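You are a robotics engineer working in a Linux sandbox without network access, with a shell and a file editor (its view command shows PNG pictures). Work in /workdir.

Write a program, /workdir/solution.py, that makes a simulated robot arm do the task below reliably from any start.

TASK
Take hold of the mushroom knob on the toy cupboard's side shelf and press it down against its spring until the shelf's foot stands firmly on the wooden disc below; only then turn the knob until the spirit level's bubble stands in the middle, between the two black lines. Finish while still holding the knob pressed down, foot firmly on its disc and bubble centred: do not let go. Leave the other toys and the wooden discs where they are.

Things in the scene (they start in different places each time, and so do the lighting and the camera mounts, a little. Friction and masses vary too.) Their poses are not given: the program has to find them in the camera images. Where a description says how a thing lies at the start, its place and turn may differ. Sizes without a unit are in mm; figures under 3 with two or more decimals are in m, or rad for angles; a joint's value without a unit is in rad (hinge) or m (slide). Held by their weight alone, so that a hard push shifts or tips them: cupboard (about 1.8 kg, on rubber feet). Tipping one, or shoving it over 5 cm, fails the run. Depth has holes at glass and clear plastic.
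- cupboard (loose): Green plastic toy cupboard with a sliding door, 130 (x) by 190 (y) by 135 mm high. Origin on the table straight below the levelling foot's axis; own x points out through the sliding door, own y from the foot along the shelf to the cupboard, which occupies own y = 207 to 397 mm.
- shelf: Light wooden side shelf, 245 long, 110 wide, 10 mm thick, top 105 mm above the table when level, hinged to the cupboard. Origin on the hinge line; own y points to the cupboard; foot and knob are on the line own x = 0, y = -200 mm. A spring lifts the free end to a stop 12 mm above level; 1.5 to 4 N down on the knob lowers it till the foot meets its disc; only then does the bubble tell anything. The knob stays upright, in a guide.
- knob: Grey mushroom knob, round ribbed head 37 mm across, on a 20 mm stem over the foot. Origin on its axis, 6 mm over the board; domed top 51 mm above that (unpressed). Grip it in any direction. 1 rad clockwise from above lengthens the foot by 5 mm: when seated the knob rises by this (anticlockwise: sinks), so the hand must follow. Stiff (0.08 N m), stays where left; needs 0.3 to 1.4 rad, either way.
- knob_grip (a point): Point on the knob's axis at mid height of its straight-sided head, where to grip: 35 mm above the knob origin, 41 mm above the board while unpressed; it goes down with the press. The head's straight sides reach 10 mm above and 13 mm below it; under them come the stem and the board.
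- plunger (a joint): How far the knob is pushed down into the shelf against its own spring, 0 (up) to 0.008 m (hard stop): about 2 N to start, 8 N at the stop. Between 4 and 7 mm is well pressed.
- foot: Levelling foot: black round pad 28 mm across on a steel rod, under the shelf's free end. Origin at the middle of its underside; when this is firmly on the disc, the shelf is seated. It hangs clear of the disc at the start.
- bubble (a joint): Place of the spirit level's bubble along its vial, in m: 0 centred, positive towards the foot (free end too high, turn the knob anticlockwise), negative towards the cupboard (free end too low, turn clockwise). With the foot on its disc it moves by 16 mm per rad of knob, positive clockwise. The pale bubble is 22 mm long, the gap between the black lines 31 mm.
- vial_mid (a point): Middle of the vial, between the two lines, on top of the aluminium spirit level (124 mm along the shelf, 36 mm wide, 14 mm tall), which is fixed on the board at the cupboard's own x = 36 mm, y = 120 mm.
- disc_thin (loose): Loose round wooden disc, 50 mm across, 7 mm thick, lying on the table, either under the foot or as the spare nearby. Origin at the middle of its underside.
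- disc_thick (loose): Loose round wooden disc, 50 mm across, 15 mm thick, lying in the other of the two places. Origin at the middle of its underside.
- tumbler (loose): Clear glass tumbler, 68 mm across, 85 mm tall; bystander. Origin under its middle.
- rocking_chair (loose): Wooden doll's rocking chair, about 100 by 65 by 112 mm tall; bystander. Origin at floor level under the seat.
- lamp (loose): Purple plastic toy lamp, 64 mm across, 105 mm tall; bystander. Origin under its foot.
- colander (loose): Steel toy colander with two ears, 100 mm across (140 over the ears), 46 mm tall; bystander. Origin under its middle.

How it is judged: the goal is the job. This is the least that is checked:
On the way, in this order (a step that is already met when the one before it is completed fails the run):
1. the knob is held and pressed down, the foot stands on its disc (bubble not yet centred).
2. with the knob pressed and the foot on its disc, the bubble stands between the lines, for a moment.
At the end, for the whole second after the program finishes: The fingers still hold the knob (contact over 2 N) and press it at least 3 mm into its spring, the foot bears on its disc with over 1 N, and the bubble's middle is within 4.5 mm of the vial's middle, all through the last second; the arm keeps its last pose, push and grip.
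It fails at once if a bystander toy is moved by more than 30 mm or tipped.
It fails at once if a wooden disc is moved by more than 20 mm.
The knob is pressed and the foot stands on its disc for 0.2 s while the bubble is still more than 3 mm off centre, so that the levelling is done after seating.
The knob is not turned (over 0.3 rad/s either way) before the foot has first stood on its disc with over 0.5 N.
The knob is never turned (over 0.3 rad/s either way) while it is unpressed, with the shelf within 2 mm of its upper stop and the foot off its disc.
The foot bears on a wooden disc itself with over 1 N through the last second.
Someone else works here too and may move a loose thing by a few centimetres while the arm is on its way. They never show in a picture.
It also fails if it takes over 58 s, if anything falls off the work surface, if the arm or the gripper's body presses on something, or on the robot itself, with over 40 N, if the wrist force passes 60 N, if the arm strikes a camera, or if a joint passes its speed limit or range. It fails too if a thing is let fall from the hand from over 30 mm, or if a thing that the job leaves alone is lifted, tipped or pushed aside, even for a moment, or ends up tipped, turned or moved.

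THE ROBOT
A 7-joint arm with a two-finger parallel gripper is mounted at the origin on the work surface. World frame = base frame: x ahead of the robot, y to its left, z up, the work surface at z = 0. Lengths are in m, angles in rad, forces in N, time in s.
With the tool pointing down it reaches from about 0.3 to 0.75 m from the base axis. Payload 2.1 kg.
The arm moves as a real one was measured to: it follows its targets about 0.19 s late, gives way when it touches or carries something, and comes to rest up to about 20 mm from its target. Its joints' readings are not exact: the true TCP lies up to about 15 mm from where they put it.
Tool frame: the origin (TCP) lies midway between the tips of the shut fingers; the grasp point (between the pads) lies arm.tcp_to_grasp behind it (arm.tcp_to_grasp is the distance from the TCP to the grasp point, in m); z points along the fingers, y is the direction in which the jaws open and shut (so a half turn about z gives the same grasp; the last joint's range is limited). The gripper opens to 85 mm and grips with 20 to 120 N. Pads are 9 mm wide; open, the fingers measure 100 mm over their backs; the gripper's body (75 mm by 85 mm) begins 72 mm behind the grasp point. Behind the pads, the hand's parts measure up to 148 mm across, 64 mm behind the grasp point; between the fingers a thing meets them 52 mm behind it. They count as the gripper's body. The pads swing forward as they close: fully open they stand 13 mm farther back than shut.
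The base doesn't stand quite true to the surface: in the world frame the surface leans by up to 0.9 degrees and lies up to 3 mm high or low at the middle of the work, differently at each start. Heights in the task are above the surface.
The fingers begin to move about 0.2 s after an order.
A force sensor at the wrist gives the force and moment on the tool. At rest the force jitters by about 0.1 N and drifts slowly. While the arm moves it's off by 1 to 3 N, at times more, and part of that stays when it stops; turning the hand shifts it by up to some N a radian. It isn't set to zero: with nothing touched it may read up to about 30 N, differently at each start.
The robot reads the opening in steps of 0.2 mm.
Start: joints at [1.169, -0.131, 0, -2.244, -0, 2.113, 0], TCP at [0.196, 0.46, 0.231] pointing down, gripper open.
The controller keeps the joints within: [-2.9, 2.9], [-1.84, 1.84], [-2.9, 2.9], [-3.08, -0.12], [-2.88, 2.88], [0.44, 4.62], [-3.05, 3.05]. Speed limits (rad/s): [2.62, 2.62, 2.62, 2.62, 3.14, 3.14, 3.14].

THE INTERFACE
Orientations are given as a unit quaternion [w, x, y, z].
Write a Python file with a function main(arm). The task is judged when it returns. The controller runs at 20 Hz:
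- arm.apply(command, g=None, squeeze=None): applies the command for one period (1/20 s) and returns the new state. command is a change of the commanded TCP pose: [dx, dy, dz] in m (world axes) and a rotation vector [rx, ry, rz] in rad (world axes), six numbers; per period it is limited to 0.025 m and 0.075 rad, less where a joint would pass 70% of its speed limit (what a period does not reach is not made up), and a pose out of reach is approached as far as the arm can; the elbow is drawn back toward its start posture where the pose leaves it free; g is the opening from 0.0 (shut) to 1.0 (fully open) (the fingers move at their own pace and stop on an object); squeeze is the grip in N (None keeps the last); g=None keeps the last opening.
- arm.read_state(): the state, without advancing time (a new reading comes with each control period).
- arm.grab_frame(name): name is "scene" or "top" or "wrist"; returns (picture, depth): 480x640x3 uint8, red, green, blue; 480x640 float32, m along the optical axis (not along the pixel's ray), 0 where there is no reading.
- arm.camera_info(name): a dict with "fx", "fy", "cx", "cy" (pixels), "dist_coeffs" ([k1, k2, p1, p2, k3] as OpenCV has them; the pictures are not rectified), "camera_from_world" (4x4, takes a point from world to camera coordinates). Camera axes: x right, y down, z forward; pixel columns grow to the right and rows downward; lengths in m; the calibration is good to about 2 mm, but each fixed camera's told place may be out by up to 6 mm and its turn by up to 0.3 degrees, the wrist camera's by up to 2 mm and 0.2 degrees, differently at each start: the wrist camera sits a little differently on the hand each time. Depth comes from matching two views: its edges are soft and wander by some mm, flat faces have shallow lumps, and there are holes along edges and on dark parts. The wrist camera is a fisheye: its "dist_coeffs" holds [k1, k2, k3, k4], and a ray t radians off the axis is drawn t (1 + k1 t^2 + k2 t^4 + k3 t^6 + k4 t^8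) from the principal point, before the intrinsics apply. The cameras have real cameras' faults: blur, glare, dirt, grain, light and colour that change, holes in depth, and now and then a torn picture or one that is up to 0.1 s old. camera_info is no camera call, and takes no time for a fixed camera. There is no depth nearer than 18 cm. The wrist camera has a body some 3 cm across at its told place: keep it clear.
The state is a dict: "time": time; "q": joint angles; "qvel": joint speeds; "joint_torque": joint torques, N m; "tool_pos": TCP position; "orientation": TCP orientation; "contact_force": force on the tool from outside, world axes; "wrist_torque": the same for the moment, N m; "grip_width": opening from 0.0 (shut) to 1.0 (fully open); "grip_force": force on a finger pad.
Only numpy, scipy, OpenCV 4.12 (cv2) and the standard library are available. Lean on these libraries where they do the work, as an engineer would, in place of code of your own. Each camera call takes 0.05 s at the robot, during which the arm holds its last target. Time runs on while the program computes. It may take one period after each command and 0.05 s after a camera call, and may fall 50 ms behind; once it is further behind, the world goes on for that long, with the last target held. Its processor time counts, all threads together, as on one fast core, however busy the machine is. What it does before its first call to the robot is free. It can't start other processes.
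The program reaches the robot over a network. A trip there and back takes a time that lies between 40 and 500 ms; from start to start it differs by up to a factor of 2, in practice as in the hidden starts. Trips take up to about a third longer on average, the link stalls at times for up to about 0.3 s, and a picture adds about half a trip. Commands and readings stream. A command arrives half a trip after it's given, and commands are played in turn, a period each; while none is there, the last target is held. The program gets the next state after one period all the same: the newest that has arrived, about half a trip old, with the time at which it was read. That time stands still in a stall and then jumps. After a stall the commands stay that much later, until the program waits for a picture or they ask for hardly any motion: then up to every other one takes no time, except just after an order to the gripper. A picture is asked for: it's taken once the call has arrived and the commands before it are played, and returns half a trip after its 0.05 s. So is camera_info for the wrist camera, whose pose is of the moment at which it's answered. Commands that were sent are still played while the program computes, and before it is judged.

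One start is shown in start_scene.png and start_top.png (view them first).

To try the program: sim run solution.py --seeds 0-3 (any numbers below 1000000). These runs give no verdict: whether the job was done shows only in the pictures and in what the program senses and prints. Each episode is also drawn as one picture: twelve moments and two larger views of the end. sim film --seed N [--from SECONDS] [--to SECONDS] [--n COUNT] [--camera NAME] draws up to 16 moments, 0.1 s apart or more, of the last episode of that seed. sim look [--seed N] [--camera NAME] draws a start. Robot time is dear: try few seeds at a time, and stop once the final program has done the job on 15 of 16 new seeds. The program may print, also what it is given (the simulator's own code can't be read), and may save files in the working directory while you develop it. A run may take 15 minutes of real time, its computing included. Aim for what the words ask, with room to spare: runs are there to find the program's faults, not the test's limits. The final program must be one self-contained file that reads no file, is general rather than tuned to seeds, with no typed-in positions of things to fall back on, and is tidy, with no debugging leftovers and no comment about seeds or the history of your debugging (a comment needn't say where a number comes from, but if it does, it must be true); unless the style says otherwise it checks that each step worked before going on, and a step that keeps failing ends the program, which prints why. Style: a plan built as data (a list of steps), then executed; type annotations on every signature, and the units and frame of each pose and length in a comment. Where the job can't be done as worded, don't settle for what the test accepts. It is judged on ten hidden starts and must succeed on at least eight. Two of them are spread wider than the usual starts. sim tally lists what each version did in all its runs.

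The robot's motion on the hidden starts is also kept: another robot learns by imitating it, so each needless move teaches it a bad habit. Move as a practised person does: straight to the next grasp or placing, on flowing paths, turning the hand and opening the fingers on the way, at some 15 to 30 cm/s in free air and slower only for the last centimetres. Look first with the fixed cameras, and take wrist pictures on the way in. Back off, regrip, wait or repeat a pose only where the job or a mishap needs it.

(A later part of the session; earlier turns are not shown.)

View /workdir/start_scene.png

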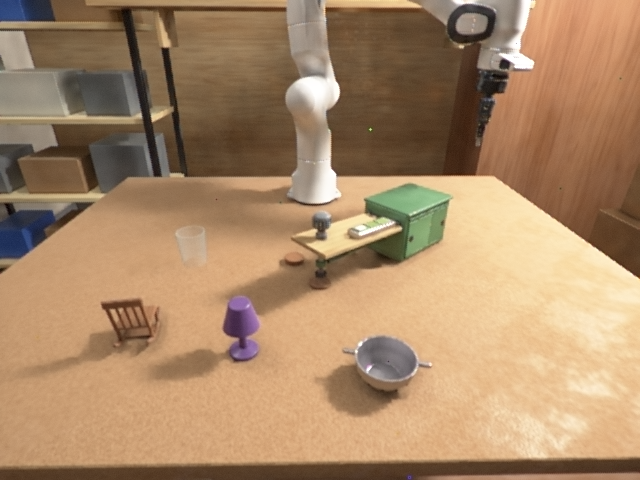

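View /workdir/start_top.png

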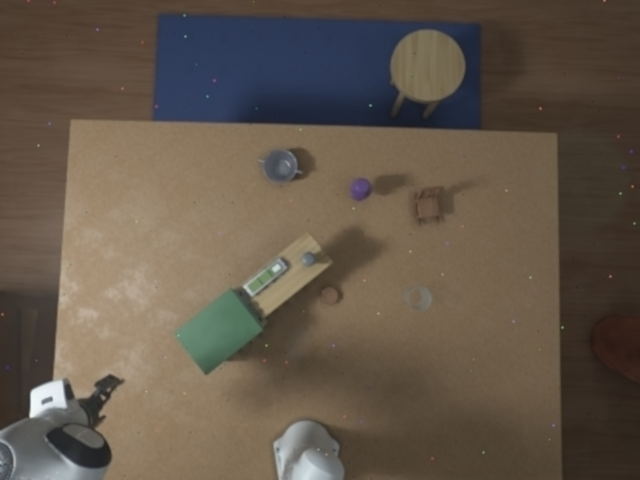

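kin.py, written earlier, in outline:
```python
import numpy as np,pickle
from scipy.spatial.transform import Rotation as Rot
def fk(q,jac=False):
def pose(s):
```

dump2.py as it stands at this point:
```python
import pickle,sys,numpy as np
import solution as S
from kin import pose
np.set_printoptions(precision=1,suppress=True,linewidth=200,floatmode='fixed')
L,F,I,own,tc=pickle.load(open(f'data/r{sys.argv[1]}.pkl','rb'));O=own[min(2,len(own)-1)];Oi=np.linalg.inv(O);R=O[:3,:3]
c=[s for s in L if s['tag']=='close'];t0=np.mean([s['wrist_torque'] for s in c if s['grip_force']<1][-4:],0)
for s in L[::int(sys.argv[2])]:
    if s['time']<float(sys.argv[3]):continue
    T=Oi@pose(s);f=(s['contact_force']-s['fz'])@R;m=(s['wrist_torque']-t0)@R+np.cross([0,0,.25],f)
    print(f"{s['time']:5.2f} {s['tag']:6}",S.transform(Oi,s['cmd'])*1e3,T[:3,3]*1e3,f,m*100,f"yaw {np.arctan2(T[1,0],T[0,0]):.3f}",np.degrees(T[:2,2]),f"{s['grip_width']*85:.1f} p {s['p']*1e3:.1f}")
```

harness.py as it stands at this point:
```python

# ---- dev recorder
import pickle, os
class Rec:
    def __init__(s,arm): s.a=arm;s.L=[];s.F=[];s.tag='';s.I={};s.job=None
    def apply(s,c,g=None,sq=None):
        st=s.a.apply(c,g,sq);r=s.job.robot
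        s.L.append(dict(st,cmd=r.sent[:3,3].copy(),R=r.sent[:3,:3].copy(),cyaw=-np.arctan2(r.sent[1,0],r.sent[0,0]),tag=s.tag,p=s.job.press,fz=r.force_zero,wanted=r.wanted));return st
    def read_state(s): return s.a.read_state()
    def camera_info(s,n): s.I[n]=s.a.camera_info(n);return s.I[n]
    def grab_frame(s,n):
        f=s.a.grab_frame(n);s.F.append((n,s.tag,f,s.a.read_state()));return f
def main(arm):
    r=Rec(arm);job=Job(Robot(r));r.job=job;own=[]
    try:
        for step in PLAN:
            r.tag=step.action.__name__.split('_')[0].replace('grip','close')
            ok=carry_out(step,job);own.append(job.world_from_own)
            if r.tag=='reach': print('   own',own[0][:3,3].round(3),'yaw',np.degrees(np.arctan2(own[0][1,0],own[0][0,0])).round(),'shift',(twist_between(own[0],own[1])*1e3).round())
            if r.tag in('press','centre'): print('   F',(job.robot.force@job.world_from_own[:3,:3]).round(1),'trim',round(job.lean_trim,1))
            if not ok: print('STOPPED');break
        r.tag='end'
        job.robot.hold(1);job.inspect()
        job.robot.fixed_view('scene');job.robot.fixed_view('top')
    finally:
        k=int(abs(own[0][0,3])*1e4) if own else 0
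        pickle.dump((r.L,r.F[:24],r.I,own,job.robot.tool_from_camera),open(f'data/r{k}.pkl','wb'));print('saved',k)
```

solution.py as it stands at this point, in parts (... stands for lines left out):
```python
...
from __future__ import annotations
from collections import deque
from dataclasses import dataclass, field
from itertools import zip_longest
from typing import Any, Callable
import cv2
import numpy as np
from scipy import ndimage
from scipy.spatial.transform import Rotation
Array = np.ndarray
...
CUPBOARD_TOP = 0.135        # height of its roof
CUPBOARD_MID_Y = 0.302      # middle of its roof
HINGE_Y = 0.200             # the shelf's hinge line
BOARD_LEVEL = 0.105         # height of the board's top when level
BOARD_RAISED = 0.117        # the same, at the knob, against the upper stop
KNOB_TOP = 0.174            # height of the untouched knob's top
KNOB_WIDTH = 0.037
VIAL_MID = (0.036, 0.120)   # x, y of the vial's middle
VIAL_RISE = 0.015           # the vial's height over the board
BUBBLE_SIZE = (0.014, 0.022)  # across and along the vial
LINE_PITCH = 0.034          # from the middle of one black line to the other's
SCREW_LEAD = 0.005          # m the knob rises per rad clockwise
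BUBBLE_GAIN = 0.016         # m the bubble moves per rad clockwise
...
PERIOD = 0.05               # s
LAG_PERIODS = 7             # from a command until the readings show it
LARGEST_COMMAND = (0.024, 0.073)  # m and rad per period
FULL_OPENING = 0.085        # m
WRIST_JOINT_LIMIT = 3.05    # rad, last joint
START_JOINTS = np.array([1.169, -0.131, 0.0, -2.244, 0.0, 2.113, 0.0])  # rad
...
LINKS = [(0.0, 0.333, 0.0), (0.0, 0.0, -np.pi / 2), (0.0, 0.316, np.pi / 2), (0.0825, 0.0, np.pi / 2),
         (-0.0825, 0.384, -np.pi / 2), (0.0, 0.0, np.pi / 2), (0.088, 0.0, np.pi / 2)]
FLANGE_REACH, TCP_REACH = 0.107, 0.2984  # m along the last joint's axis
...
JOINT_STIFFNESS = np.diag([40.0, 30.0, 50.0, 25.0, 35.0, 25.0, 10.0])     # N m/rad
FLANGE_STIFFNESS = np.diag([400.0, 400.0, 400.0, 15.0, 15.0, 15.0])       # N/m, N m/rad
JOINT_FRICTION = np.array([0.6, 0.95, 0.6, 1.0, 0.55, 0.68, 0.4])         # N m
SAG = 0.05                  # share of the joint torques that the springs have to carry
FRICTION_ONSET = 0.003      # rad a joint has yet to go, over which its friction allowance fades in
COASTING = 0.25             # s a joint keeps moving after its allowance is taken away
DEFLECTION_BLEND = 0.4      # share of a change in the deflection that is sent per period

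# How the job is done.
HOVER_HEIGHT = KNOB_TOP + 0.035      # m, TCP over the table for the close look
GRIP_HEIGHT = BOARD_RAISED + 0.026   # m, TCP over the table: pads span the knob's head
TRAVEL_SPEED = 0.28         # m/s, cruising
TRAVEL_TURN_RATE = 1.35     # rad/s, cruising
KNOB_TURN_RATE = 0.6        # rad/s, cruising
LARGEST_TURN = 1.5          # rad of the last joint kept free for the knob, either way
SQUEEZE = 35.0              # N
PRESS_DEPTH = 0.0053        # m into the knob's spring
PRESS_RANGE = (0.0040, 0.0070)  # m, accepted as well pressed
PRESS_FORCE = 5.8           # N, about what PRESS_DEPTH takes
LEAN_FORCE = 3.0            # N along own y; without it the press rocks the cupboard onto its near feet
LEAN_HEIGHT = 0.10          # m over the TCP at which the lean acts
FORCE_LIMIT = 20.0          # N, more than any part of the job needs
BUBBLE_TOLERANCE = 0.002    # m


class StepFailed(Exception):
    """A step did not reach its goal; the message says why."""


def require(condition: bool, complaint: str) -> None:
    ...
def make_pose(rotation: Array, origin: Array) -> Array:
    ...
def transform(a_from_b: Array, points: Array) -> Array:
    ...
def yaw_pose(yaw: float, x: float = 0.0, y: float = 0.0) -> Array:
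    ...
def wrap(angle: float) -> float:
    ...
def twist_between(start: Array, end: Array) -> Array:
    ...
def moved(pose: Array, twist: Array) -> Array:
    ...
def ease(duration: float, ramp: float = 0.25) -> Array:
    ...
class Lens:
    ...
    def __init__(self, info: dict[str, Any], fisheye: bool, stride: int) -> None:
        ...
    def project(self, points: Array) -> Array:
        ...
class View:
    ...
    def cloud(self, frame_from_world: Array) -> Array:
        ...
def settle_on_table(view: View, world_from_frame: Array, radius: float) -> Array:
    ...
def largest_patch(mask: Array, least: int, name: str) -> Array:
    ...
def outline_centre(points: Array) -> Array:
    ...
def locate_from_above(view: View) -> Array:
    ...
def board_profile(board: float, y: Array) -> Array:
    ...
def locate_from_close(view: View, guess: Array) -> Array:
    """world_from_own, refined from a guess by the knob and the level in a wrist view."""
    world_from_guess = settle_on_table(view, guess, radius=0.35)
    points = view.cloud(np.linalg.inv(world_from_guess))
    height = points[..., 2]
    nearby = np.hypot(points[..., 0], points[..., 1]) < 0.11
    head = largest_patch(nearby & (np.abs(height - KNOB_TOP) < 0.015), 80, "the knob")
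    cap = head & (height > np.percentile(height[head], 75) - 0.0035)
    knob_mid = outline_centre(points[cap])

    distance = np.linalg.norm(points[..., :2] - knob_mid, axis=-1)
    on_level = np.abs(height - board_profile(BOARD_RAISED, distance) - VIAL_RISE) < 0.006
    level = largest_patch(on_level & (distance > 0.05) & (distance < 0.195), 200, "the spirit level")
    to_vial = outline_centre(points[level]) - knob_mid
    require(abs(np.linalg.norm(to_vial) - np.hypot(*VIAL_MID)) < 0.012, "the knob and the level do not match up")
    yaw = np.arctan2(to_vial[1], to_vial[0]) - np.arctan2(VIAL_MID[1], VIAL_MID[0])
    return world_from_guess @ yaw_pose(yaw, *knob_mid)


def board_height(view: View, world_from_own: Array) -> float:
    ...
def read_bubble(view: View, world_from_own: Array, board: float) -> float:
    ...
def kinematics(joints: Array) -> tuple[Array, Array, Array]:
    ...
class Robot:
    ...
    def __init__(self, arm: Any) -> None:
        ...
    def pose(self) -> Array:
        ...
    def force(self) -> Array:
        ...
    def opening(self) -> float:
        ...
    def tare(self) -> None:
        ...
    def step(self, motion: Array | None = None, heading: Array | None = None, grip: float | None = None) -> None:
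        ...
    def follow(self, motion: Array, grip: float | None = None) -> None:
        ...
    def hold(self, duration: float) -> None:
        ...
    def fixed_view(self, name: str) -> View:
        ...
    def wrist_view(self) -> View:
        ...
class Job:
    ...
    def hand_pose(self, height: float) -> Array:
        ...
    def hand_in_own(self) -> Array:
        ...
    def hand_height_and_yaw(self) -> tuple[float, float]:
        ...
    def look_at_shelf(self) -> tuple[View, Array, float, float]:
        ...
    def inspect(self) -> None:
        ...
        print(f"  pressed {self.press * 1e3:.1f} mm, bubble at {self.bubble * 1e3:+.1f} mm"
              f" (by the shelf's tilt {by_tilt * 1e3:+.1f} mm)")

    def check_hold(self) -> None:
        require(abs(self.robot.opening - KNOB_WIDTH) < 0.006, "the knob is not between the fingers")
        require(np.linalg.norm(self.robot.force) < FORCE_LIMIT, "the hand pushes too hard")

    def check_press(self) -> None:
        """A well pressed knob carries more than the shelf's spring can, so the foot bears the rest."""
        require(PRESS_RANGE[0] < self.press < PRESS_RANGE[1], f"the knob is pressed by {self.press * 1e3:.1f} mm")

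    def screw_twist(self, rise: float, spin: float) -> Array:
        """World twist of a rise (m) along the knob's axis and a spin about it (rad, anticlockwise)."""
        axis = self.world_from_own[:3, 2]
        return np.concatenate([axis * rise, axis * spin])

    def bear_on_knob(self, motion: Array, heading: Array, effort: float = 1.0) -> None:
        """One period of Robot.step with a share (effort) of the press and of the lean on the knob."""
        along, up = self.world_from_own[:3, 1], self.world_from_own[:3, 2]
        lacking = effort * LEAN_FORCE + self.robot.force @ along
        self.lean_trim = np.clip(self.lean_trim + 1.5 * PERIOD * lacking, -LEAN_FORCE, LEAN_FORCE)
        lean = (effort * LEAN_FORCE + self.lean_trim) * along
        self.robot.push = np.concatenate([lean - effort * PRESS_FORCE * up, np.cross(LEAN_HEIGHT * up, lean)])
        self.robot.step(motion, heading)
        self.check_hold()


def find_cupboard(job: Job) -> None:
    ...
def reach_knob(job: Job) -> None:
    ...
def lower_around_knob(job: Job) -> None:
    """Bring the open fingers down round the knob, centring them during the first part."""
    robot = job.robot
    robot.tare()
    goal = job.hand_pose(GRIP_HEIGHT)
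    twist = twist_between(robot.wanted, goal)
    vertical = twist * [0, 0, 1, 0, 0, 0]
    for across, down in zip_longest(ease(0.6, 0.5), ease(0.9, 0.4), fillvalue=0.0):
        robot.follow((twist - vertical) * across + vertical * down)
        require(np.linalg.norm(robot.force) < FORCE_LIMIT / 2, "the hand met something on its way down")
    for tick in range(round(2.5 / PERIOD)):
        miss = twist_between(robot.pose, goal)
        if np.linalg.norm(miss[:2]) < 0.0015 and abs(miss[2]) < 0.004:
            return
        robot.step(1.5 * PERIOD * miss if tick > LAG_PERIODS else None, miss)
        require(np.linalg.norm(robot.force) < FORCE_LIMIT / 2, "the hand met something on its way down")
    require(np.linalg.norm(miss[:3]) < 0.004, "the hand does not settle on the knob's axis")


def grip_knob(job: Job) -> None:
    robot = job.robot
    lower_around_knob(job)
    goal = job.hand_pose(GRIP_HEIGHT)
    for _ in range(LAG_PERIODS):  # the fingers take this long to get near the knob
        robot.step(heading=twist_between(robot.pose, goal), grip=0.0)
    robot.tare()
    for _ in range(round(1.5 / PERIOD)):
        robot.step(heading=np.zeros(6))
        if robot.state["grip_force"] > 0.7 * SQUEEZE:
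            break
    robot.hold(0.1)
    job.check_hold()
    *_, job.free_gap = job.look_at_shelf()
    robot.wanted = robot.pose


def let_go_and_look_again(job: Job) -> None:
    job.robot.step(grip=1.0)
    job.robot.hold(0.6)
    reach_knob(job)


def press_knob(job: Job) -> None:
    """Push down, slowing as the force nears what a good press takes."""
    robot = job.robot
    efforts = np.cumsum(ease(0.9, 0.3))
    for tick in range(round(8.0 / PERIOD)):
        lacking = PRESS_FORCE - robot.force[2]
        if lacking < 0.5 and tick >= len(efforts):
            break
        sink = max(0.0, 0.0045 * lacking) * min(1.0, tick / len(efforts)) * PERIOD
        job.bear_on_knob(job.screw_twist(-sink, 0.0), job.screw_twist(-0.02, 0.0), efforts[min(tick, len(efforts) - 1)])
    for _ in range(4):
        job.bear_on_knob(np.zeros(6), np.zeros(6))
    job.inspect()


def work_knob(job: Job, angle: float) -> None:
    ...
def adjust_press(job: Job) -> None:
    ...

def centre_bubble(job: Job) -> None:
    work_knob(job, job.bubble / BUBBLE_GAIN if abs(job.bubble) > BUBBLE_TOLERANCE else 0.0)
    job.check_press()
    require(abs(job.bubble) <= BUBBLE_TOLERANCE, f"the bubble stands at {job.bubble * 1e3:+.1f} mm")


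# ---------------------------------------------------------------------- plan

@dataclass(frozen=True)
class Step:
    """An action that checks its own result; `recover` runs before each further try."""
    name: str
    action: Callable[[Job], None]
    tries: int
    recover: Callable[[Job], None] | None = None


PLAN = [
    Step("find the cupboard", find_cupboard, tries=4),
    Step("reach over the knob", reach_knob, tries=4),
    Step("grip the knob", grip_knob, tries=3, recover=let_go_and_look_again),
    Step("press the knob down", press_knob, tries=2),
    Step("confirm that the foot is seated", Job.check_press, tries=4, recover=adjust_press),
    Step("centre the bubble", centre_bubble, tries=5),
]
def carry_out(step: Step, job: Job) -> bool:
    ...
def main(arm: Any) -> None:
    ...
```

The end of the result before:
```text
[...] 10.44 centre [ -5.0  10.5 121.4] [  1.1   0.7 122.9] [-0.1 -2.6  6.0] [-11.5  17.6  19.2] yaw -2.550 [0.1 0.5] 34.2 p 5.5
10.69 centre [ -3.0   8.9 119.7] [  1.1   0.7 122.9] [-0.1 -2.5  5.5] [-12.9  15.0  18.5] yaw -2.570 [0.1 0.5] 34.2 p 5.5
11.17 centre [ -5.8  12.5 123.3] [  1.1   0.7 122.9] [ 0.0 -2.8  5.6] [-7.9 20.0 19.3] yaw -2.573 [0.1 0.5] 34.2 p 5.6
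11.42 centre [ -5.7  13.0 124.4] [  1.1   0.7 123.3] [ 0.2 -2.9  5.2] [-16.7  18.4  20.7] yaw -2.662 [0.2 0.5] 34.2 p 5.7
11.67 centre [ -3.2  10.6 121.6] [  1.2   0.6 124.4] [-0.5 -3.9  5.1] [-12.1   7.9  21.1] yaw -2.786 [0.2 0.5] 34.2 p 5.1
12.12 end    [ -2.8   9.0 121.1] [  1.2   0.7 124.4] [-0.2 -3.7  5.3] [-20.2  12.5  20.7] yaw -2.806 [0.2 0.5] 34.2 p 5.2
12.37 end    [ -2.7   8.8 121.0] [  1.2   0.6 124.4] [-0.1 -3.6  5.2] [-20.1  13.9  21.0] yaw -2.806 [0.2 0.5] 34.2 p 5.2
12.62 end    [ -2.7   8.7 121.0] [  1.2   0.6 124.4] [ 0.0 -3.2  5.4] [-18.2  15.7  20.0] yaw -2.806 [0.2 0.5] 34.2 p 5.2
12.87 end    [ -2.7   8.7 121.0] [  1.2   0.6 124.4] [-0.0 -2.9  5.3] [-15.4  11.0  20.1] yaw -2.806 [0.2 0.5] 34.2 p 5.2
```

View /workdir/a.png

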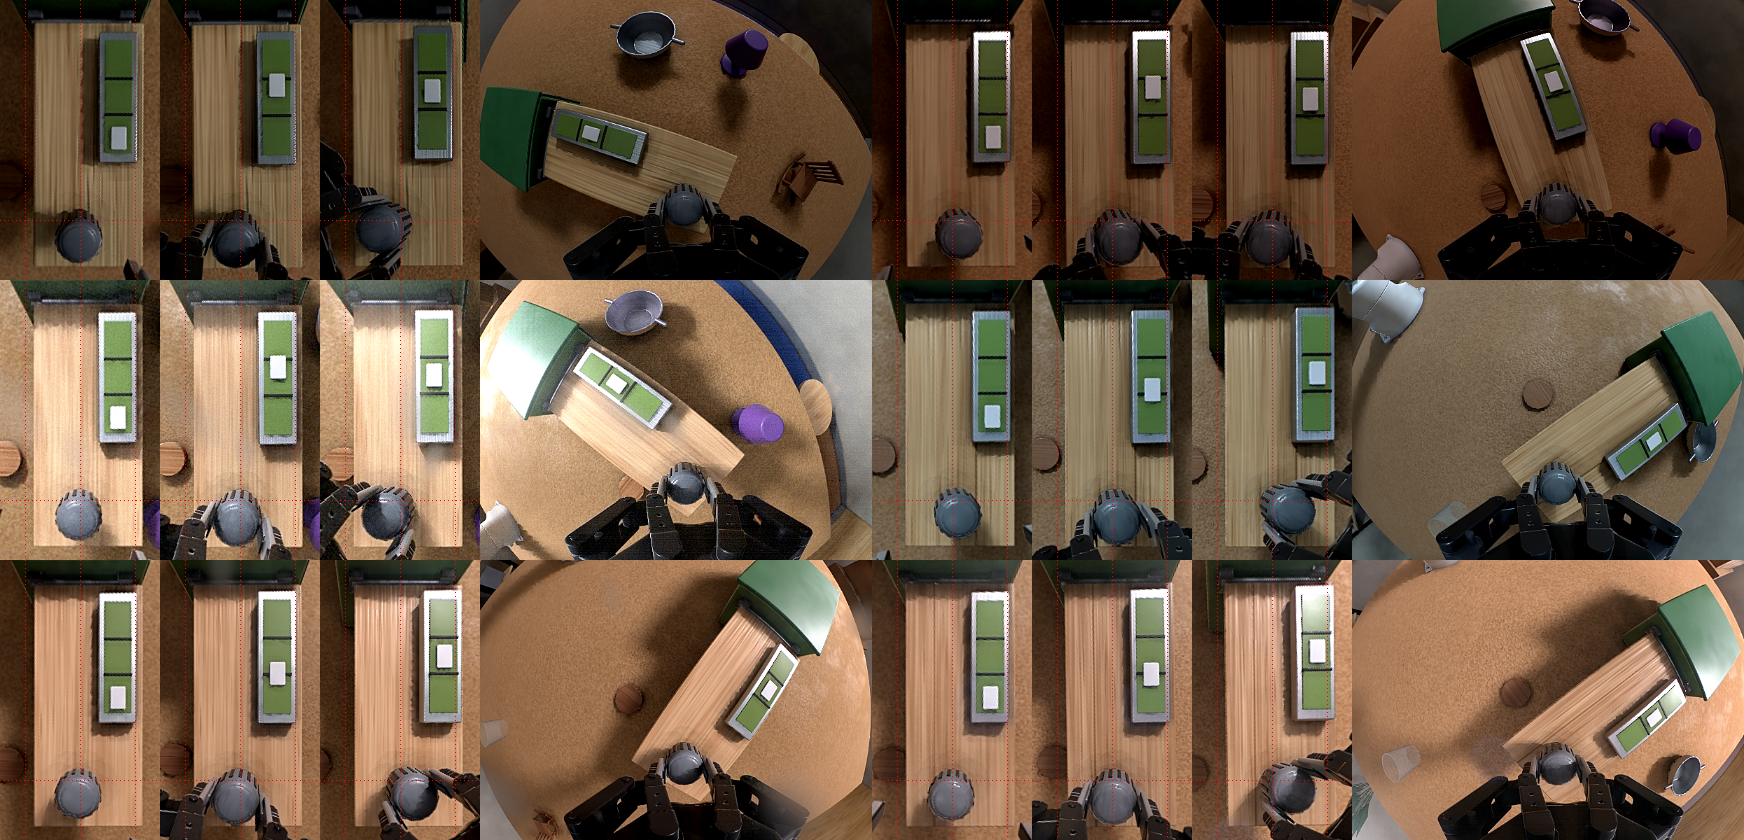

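```bash
cd /workdir; python3 - <<'E'
s=open('solution.py').read()
def rep(a,b,new):
    global s
    i=s.index(a);j=s.index(b,i);s=s[:i]+new+s[j:]
def sub(a,b):
    global s
    assert a in s,a
    s=s.replace(a,b)
sub("LEAN_FORCE = 3.0 ","LEAN_FORCE = 4.0 ")
sub("-LEAN_FORCE, LEAN_FORCE)","*LEAN_TRIM_RANGE)")
sub("LEAN_HEIGHT = 0.10","LEAN_TRIM_RANGE = (-0.8, 2.0)  # N by which the force sensor may correct the lean\nLEAN_HEIGHT = 0.10")
sub("LARGEST_TURN = 1.5 ","LARGEST_TURN = 1.55");sub("BUBBLE_TOLERANCE = 0.002 ","BUBBLE_TOLERANCE = 0.0015")
sub("np.hypot(*VIAL_MID)) < 0.012","np.hypot(*VIAL_MID)) < 0.025")
sub("SQUEEZE = 35.0","READY_OPENING = 0.052       # m between the pads as they arrive beside the knob\nSQUEEZE = 35.0")
sub("else None, miss)","else None, miss, READY_OPENING / FULL_OPENING)")
rep("    for _ in range(LAG_PERIODS):  # the fingers","    robot.hold(0.1)",'''    for opening in np.linspace(READY_OPENING, KNOB_WIDTH - 0.004, 8):  # gently, so as not to twist the knob
        robot.step(heading=twist_between(robot.pose, goal), grip=opening / FULL_OPENING)
        if opening > KNOB_WIDTH:
            robot.tare()
    for _ in range(round(1.5 / PERIOD)):
        robot.step(heading=np.zeros(6), grip=0.0)
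        if robot.state["grip_force"] > 0.7 * SQUEEZE:
            break
''')
rep("def press_knob","# ---------------------------------------------------------------------- plan",'''def come_to_rest(job: Job) -> None:
    """Keep bearing on the knob while the arm stops and the bubble settles."""
    for _ in range(5):
        job.bear_on_knob(np.zeros(6), np.zeros(6))


def press_knob(job: Job) -> None:
    """Push down, slowing as the force nears what a good press takes."""
    efforts = np.cumsum(ease(0.9, 0.3))
    downward = job.screw_twist(-0.02, 0.0)
    for tick in range(round(8.0 / PERIOD)):
        lacking = PRESS_FORCE - job.robot.force[2]
        if lacking < 0.5 and tick >= len(efforts):
            break
        effort = efforts[min(tick, len(efforts) - 1)]
        sink = effort * PRESS_RATE * max(lacking, 0.0) * PERIOD
        job.bear_on_knob(job.screw_twist(-sink, 0.0), downward, effort)
    else:
        raise StepFailed("the knob offers no resistance")
    job.press = PRESS_DEPTH
    come_to_rest(job)


def confirm_seated(job: Job) -> None:
    """A well pressed knob carries more than the shelf's spring can, so the foot bears the rest."""
    job.inspect()
    require(PRESS_RANGE[0] < job.press < PRESS_RANGE[1], f"the knob is pressed by {job.press * 1e3:.1f} mm")


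def work_knob(job: Job, angle: float = 0.0) -> None:
    """Turn the knob by angle (rad, anticlockwise from above), following it at the right press."""
    start_height, start_yaw = job.hand_height_and_yaw()
    start_press, start_bubble = job.press, job.bubble
    shares = ease(max(abs(angle) / KNOB_TURN_RATE / 0.7, 0.6), 0.3) if angle else np.zeros(0)
    for tick in range(len(shares) + round(3.0 / PERIOD)):
        height, yaw = job.hand_height_and_yaw()
        turned = wrap(yaw - start_yaw)
        job.press = start_press + (start_height - height) - SCREW_LEAD * turned
        job.bubble = start_bubble - BUBBLE_GAIN * turned
        excess, to_go = job.press - PRESS_DEPTH, angle - turned
        if tick >= len(shares) and abs(excess) < 0.0006 and abs(to_go) < 0.04:
            break
        spin = angle * shares[tick] if tick < len(shares) else 0.0
        if tick > len(shares) + LAG_PERIODS:
            spin = TRIM_GAIN * PERIOD * to_go
        job.bear_on_knob(job.screw_twist(PRESS_GAIN * PERIOD * excess - SCREW_LEAD * spin, spin),
                         job.screw_twist(3.0 * (excess - SCREW_LEAD * to_go), to_go))
    come_to_rest(job)


def centre_bubble(job: Job) -> None:
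    work_knob(job, job.bubble / BUBBLE_GAIN if abs(job.bubble) > BUBBLE_TOLERANCE else 0.0)
    confirm_seated(job)
    require(abs(job.bubble) <= BUBBLE_TOLERANCE, f"the bubble stands at {job.bubble * 1e3:+.1f} mm")


''')
rep("    def check_press","    def screw_twist","")
sub("Job.check_press, tries=4, recover=adjust_press","confirm_seated, tries=5, recover=work_knob")
sub("press_knob, tries=2","press_knob, tries=1")
sub("1.5 * PERIOD * lacking","TRIM_GAIN * PERIOD * lacking");sub("1.5 * PERIOD * miss","TRIM_GAIN * PERIOD * miss")
sub("LEAN_FORCE = 4.0 ","PRESS_RATE = 0.0045         # m/s of sinking per N still lacking\nPRESS_GAIN = 2.5            # 1/s, steers the press to its depth while turning\nLEAN_FORCE = 4.0 ")
sub("BUBBLE_TOLERANCE =","TRIM_GAIN = 1.5             # 1/s, works off errors that remain after a move\nBUBBLE_TOLERANCE =")
open('solution.py','w').write(s)
h=open('harness.py').read()
h=h.replace("own.append(job.world_from_own)\n","own.append(job.world_from_own)\n            if r.tag=='find' and FAKE:\n                a=own[0][0,3]*1e4;job.world_from_own=own[0]@yaw_pose(.1,FAKE*np.cos(a),FAKE*np.sin(a));print('   fake dir',np.degrees(wrap(a)).round())\n")
open('harness.py','w').write(h)
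E
(cat solution.py; echo FAKE=0.045; cat harness.py) > dev.py; sim run dev.py --seeds 1,5,10,11 | grep -v -e 'find the' -e drawn -e 'printed:'
```

```text
seed 1: ran (15.37 s, 0.13 s of it while the program computed)
  peaks (forces smoothed over 0.04 s; joint_speed as a share of its limit): {'wrist_N': 7.3, 'joint_speed': 0.2}
       fake dir 135.0
    reach over the knob, try 1 of 4: the knob lies 58 mm to the side of the hand
    reach over the knob: done at 4.9 s
       own [ 0.576 -0.12  -0.005] yaw 8.0 shift [ 12. -19.  11. -23. -16.  38.]
    grip the knob: done at 6.9 s
    press the knob down: done at 9.5 s
       F [-0.  -3.5  5.5] trim -0.2
      pressed 4.8 mm, bubble at -14.8 mm (by the shelf's tilt -13.9 mm)
    confirm that the foot is seated: done at 9.8 s
      pressed 5.8 mm, bubble at -0.2 mm (by the shelf's tilt +0.8 mm)
    centre the bubble: done at 12.4 s
       F [-0.8 -3.2  6.2] trim 1.3
      pressed 5.9 mm, bubble at -0.8 mm (by the shelf's tilt +0.7 mm)
    saved 5757
seed 5: ran (15.2 s, 0.05 s of it while the program computed)
  peaks (forces smoothed over 0.04 s; joint_speed as a share of its limit): {'wrist_N': 7.15, 'joint_speed': 0.2}
       fake dir -49.0
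    reach over the knob, try 1 of 4: the knob lies 41 mm to the side of the hand
    reach over the knob: done at 5.3 s
       own [ 0.555 -0.076 -0.006] yaw -20.0 shift [  8.  -9.  11. -16. -21.  16.]
    grip the knob: done at 7.5 s
    press the knob down: done at 9.6 s
       F [ 0.3 -4.7  5.8] trim -0.3
      pressed 4.9 mm, bubble at -9.8 mm (by the shelf's tilt -9.2 mm)
    confirm that the foot is seated: done at 9.9 s
      pressed 5.5 mm, bubble at +0.2 mm (by the shelf's tilt +0.4 mm)
    centre the bubble: done at 12.0 s
       F [-0.4 -4.1  5.9] trim -0.8
      pressed 5.5 mm, bubble at +0.2 mm (by the shelf's tilt +0.3 mm)
    saved 5547
seed 10: ran (15.07 s, 0.07 s of it while the program computed)
  peaks (forces smoothed over 0.04 s; joint_speed as a share of its limit): {'wrist_N': 7.33, 'joint_speed': 0.25}
       fake dir 40.0
    reach over the knob, try 1 of 4: the knob lies 42 mm to the side of the hand
    reach over the knob: done at 5.4 s
       own [ 0.415 -0.215  0.006] yaw -23.0 shift [  5. -12.   1. -26. -12.  28.]
    grip the knob: done at 7.7 s
    press the knob down: done at 9.2 s
       F [-0.1 -4.8  5.6] trim 1.2
      pressed 5.2 mm, bubble at +15.2 mm (by the shelf's tilt +16.2 mm)
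    confirm that the foot is seated: done at 9.3 s
      pressed 4.8 mm, bubble at +0.2 mm (by the shelf's tilt +1.0 mm)
    centre the bubble: done at 12.1 s
       F [ 0.6 -4.2  5.4] trim 1.7
      pressed 4.8 mm, bubble at +0.2 mm (by the shelf's tilt +1.1 mm)
    saved 4147
seed 11: ran (13.87 s, 0.14 s of it while the program computed)
  peaks (forces smoothed over 0.04 s; joint_speed as a share of its limit): {'wrist_N': 7.31, 'joint_speed': 0.21}
       fake dir 54.0
    reach over the knob, try 1 of 4: the knob lies 33 mm to the side of the hand
    reach over the knob: done at 5.1 s
       own [ 0.48  -0.14  -0.005] yaw -35.0 shift [ 17.  -8.   9. -19. -24.  25.]
    grip the knob: done at 7.2 s
    press the knob down: done at 8.7 s
       F [-0.2 -4.9  5.6] trim 0.7
      pressed 4.8 mm, bubble at +9.2 mm (by the shelf's tilt +9.8 mm)
    confirm that the foot is seated: done at 8.9 s
      pressed 4.9 mm, bubble at -0.2 mm (by the shelf's tilt +0.8 mm)
    centre the bubble: done at 10.9 s
       F [ 0.5 -4.6  5.6] trim 0.9
      pressed 5.0 mm, bubble at -0.2 mm (by the shelf's tilt +0.9 mm)
    saved 4801
4 run
```

```bash
cd /workdir; cat > t5.py <<'E'
import pickle,sys,numpy as np,cv2
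import solution as S
from kin import pose
rows=[]
for k in (5757,5547,4147,4801):
    L,F,I,own,tc=pickle.load(open(f'data/r{k}.pkl','rb'));T=[f for f in F if f[0]=='top'];lens=S.Lens(I['top'],False,1);W=np.linalg.inv(I['top']['camera_from_world'])
    a,b=[cv2.GaussianBlur(t[2][0][...,1].astype('f4')-t[2][0][...,0],(0,0),1) for t in (T[0],T[-1])]
    u,v=lens.project(S.transform(np.linalg.inv(W)@own[0],np.array([[0,.36,.135]])))[0].astype(int)
    m=np.zeros(a.shape,'u1');cv2.circle(m,(u,v),42,1,-1)
    _,w=cv2.findTransformECC(a,b,np.eye(2,3,dtype='f4'),cv2.MOTION_TRANSLATION,(3,100,1e-5),m,1);print(k,'cupboard shift mm',(w[:,2]*2.7).round(2))
    w=[f for f in F if f[0]=='wrist'][-1][2][0];sc=[f for f in F if f[0]=='scene'][-1][2][0]
    rows.append(np.hstack([T[0][2][0][110:400,130:520],T[-1][2][0][110:400,130:520],w[80:370,80:560],cv2.resize(sc[170:315,190:470],None,fx=2,fy=2)])[...,::-1])
cv2.imwrite('a.png',np.vstack(rows))
E
python3 t5.py; python3 dump2.py 4147 3 5.3 | head -22
```

View /workdir/a.png

```text
5757 cupboard shift mm [-0.02 -0.08]
5547 cupboard shift mm [0.01 0.02]
4147 cupboard shift mm [-0.01  0.02]
4801 cupboard shift mm [-0.63  1.12]
 5.54 close  [  3.9  -0.6 210.0] [  0.9   0.0 209.5] [-0.3  0.2 -0.3] [-6.5 -4.7 -2.1] yaw -1.499 [-0.1  0.4] 84.9 p 0.0
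 5.73 close  [  4.4  -0.7 195.0] [  0.9  -0.3 209.5] [-0.4  0.1 -0.0] [-4.8 -7.4 -0.0] yaw -1.500 [-0.1  0.3] 84.9 p 0.0
 5.89 close  [  4.3  -0.7 176.1] [  1.1  -0.1 209.4] [-0.4  0.3  0.1] [-9.3 -8.0 -0.8] yaw -1.499 [-0.1  0.2] 84.9 p 0.0
 6.04 close  [  4.2   0.2 157.4] [  2.4  -0.4 202.9] [-0.3  0.9  1.0] [-22.6  -6.1  -1.2] yaw -1.499 [0.2 0.0] 84.9 p 0.0
 6.19 close  [  4.1   0.8 144.8] [  2.4  -1.3 185.8] [-0.5 -0.8 -0.3] [ 20.4 -10.0  -1.0] yaw -1.500 [ 0.3 -0.2] 84.9 p 0.0
 6.34 close  [  2.1   1.5 145.6] [  1.7  -1.8 164.9] [-0.1  0.4 -0.8] [-7.9  0.3  0.8] yaw -1.503 [ 0.2 -0.4] 84.9 p 0.0
 6.49 close  [  1.8   0.2 147.5] [  1.0  -0.9 147.0] [-0.5 -0.0 -1.0] [  1.5 -11.7  -0.1] yaw -1.504 [-0.1 -0.2] 84.9 p 0.0
 6.64 close  [  0.3   0.6 149.1] [ -0.6  -0.5 139.0] [ 0.4  0.3 -0.3] [-7.9  8.2 -0.2] yaw -1.501 [-0.6 -0.2] 84.9 p 0.0
 6.79 close  [ -0.6   1.9 149.1] [ -0.6  -0.7 139.0] [ 0.1 -0.1  0.1] [2.0 1.7 0.1] yaw -1.500 [-0.6 -0.2] 76.6 p 0.0
 6.93 close  [ -0.6   2.2 149.0] [ -0.5  -0.7 139.4] [ 0.2 -0.0 -0.0] [0.4 5.5 0.5] yaw -1.500 [-0.6 -0.3] 55.5 p 0.0
 7.09 close  [  1.1   0.6 148.5] [  0.1  -0.8 140.9] [0.0 0.1 0.0] [-2.0 -0.6  0.9] yaw -1.500 [-0.4 -0.3] 45.1 p 0.0
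 7.24 close  [  1.4   0.3 148.3] [  0.6  -0.7 142.1] [0.1 0.2 0.2] [-5.4  2.6 -0.7] yaw -1.501 [-0.3 -0.3] 37.1 p 0.0
 7.38 close  [  1.5   0.1 148.3] [  0.9  -0.7 142.4] [1.0 0.3 1.2] [-2.6  2.0  0.4] yaw -1.501 [-0.2 -0.3] 34.2 p 0.0
 7.82 press  [  3.6  -0.0 144.5] [  1.0  -0.7 142.6] [0.8 0.2 0.5] [ 2.0  1.0 -1.0] yaw -1.500 [-0.2 -0.4] 34.2 p 0.0
 7.97 press  [  3.7   1.3 141.5] [  1.0  -0.6 142.6] [ 0.8 -0.3  0.6] [-0.3  3.7 -1.2] yaw -1.500 [-0.2 -0.4] 34.2 p 0.0
 8.12 press  [  2.8   3.6 137.7] [  1.0  -0.6 142.5] [ 0.2 -0.3  1.7] [-3.0  0.7 -1.8] yaw -1.500 [-0.2 -0.4] 34.2 p 0.0
 8.27 press  [  1.7   6.5 133.6] [  1.1  -0.6 141.9] [-0.0 -0.8  2.2] [-11.5   2.7  -0.8] yaw -1.499 [-0.2 -0.5] 34.2 p 0.0
 8.42 press  [  0.5   9.7 129.1] [  1.1  -0.4 139.9] [-0.2 -2.0  2.6] [-11.9  -3.2  -2.1] yaw -1.498 [-0.3 -0.5] 34.2 p 0.0
 8.56 press  [ -0.4  12.1 125.3] [  1.1  -0.2 136.6] [ 0.0 -3.3  2.8] [-11.5  -4.6  -1.3] yaw -1.498 [-0.4 -0.6] 34.2 p 0.0
 8.72 press  [ -0.7  13.0 123.1] [  1.1   0.1 132.6] [-0.0 -4.2  3.7] [-21.0  -5.9  -0.7] yaw -1.497 [-0.5 -0.6] 34.2 p 0.0
 8.87 press  [ -0.8  13.0 122.0] [  1.1   0.2 130.6] [-0.5 -4.8  5.2] [-16.8  -5.4  -1.3] yaw -1.496 [-0.6 -0.6] 34.2 p 0.0
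 9.01 press  [ -1.9  12.3 125.0] [  1.1   0.2 130.3] [-0.4 -4.8  5.6] [-18.3   0.9   0.7] yaw -1.496 [-0.6 -0.6] 34.2 p 5.3
```

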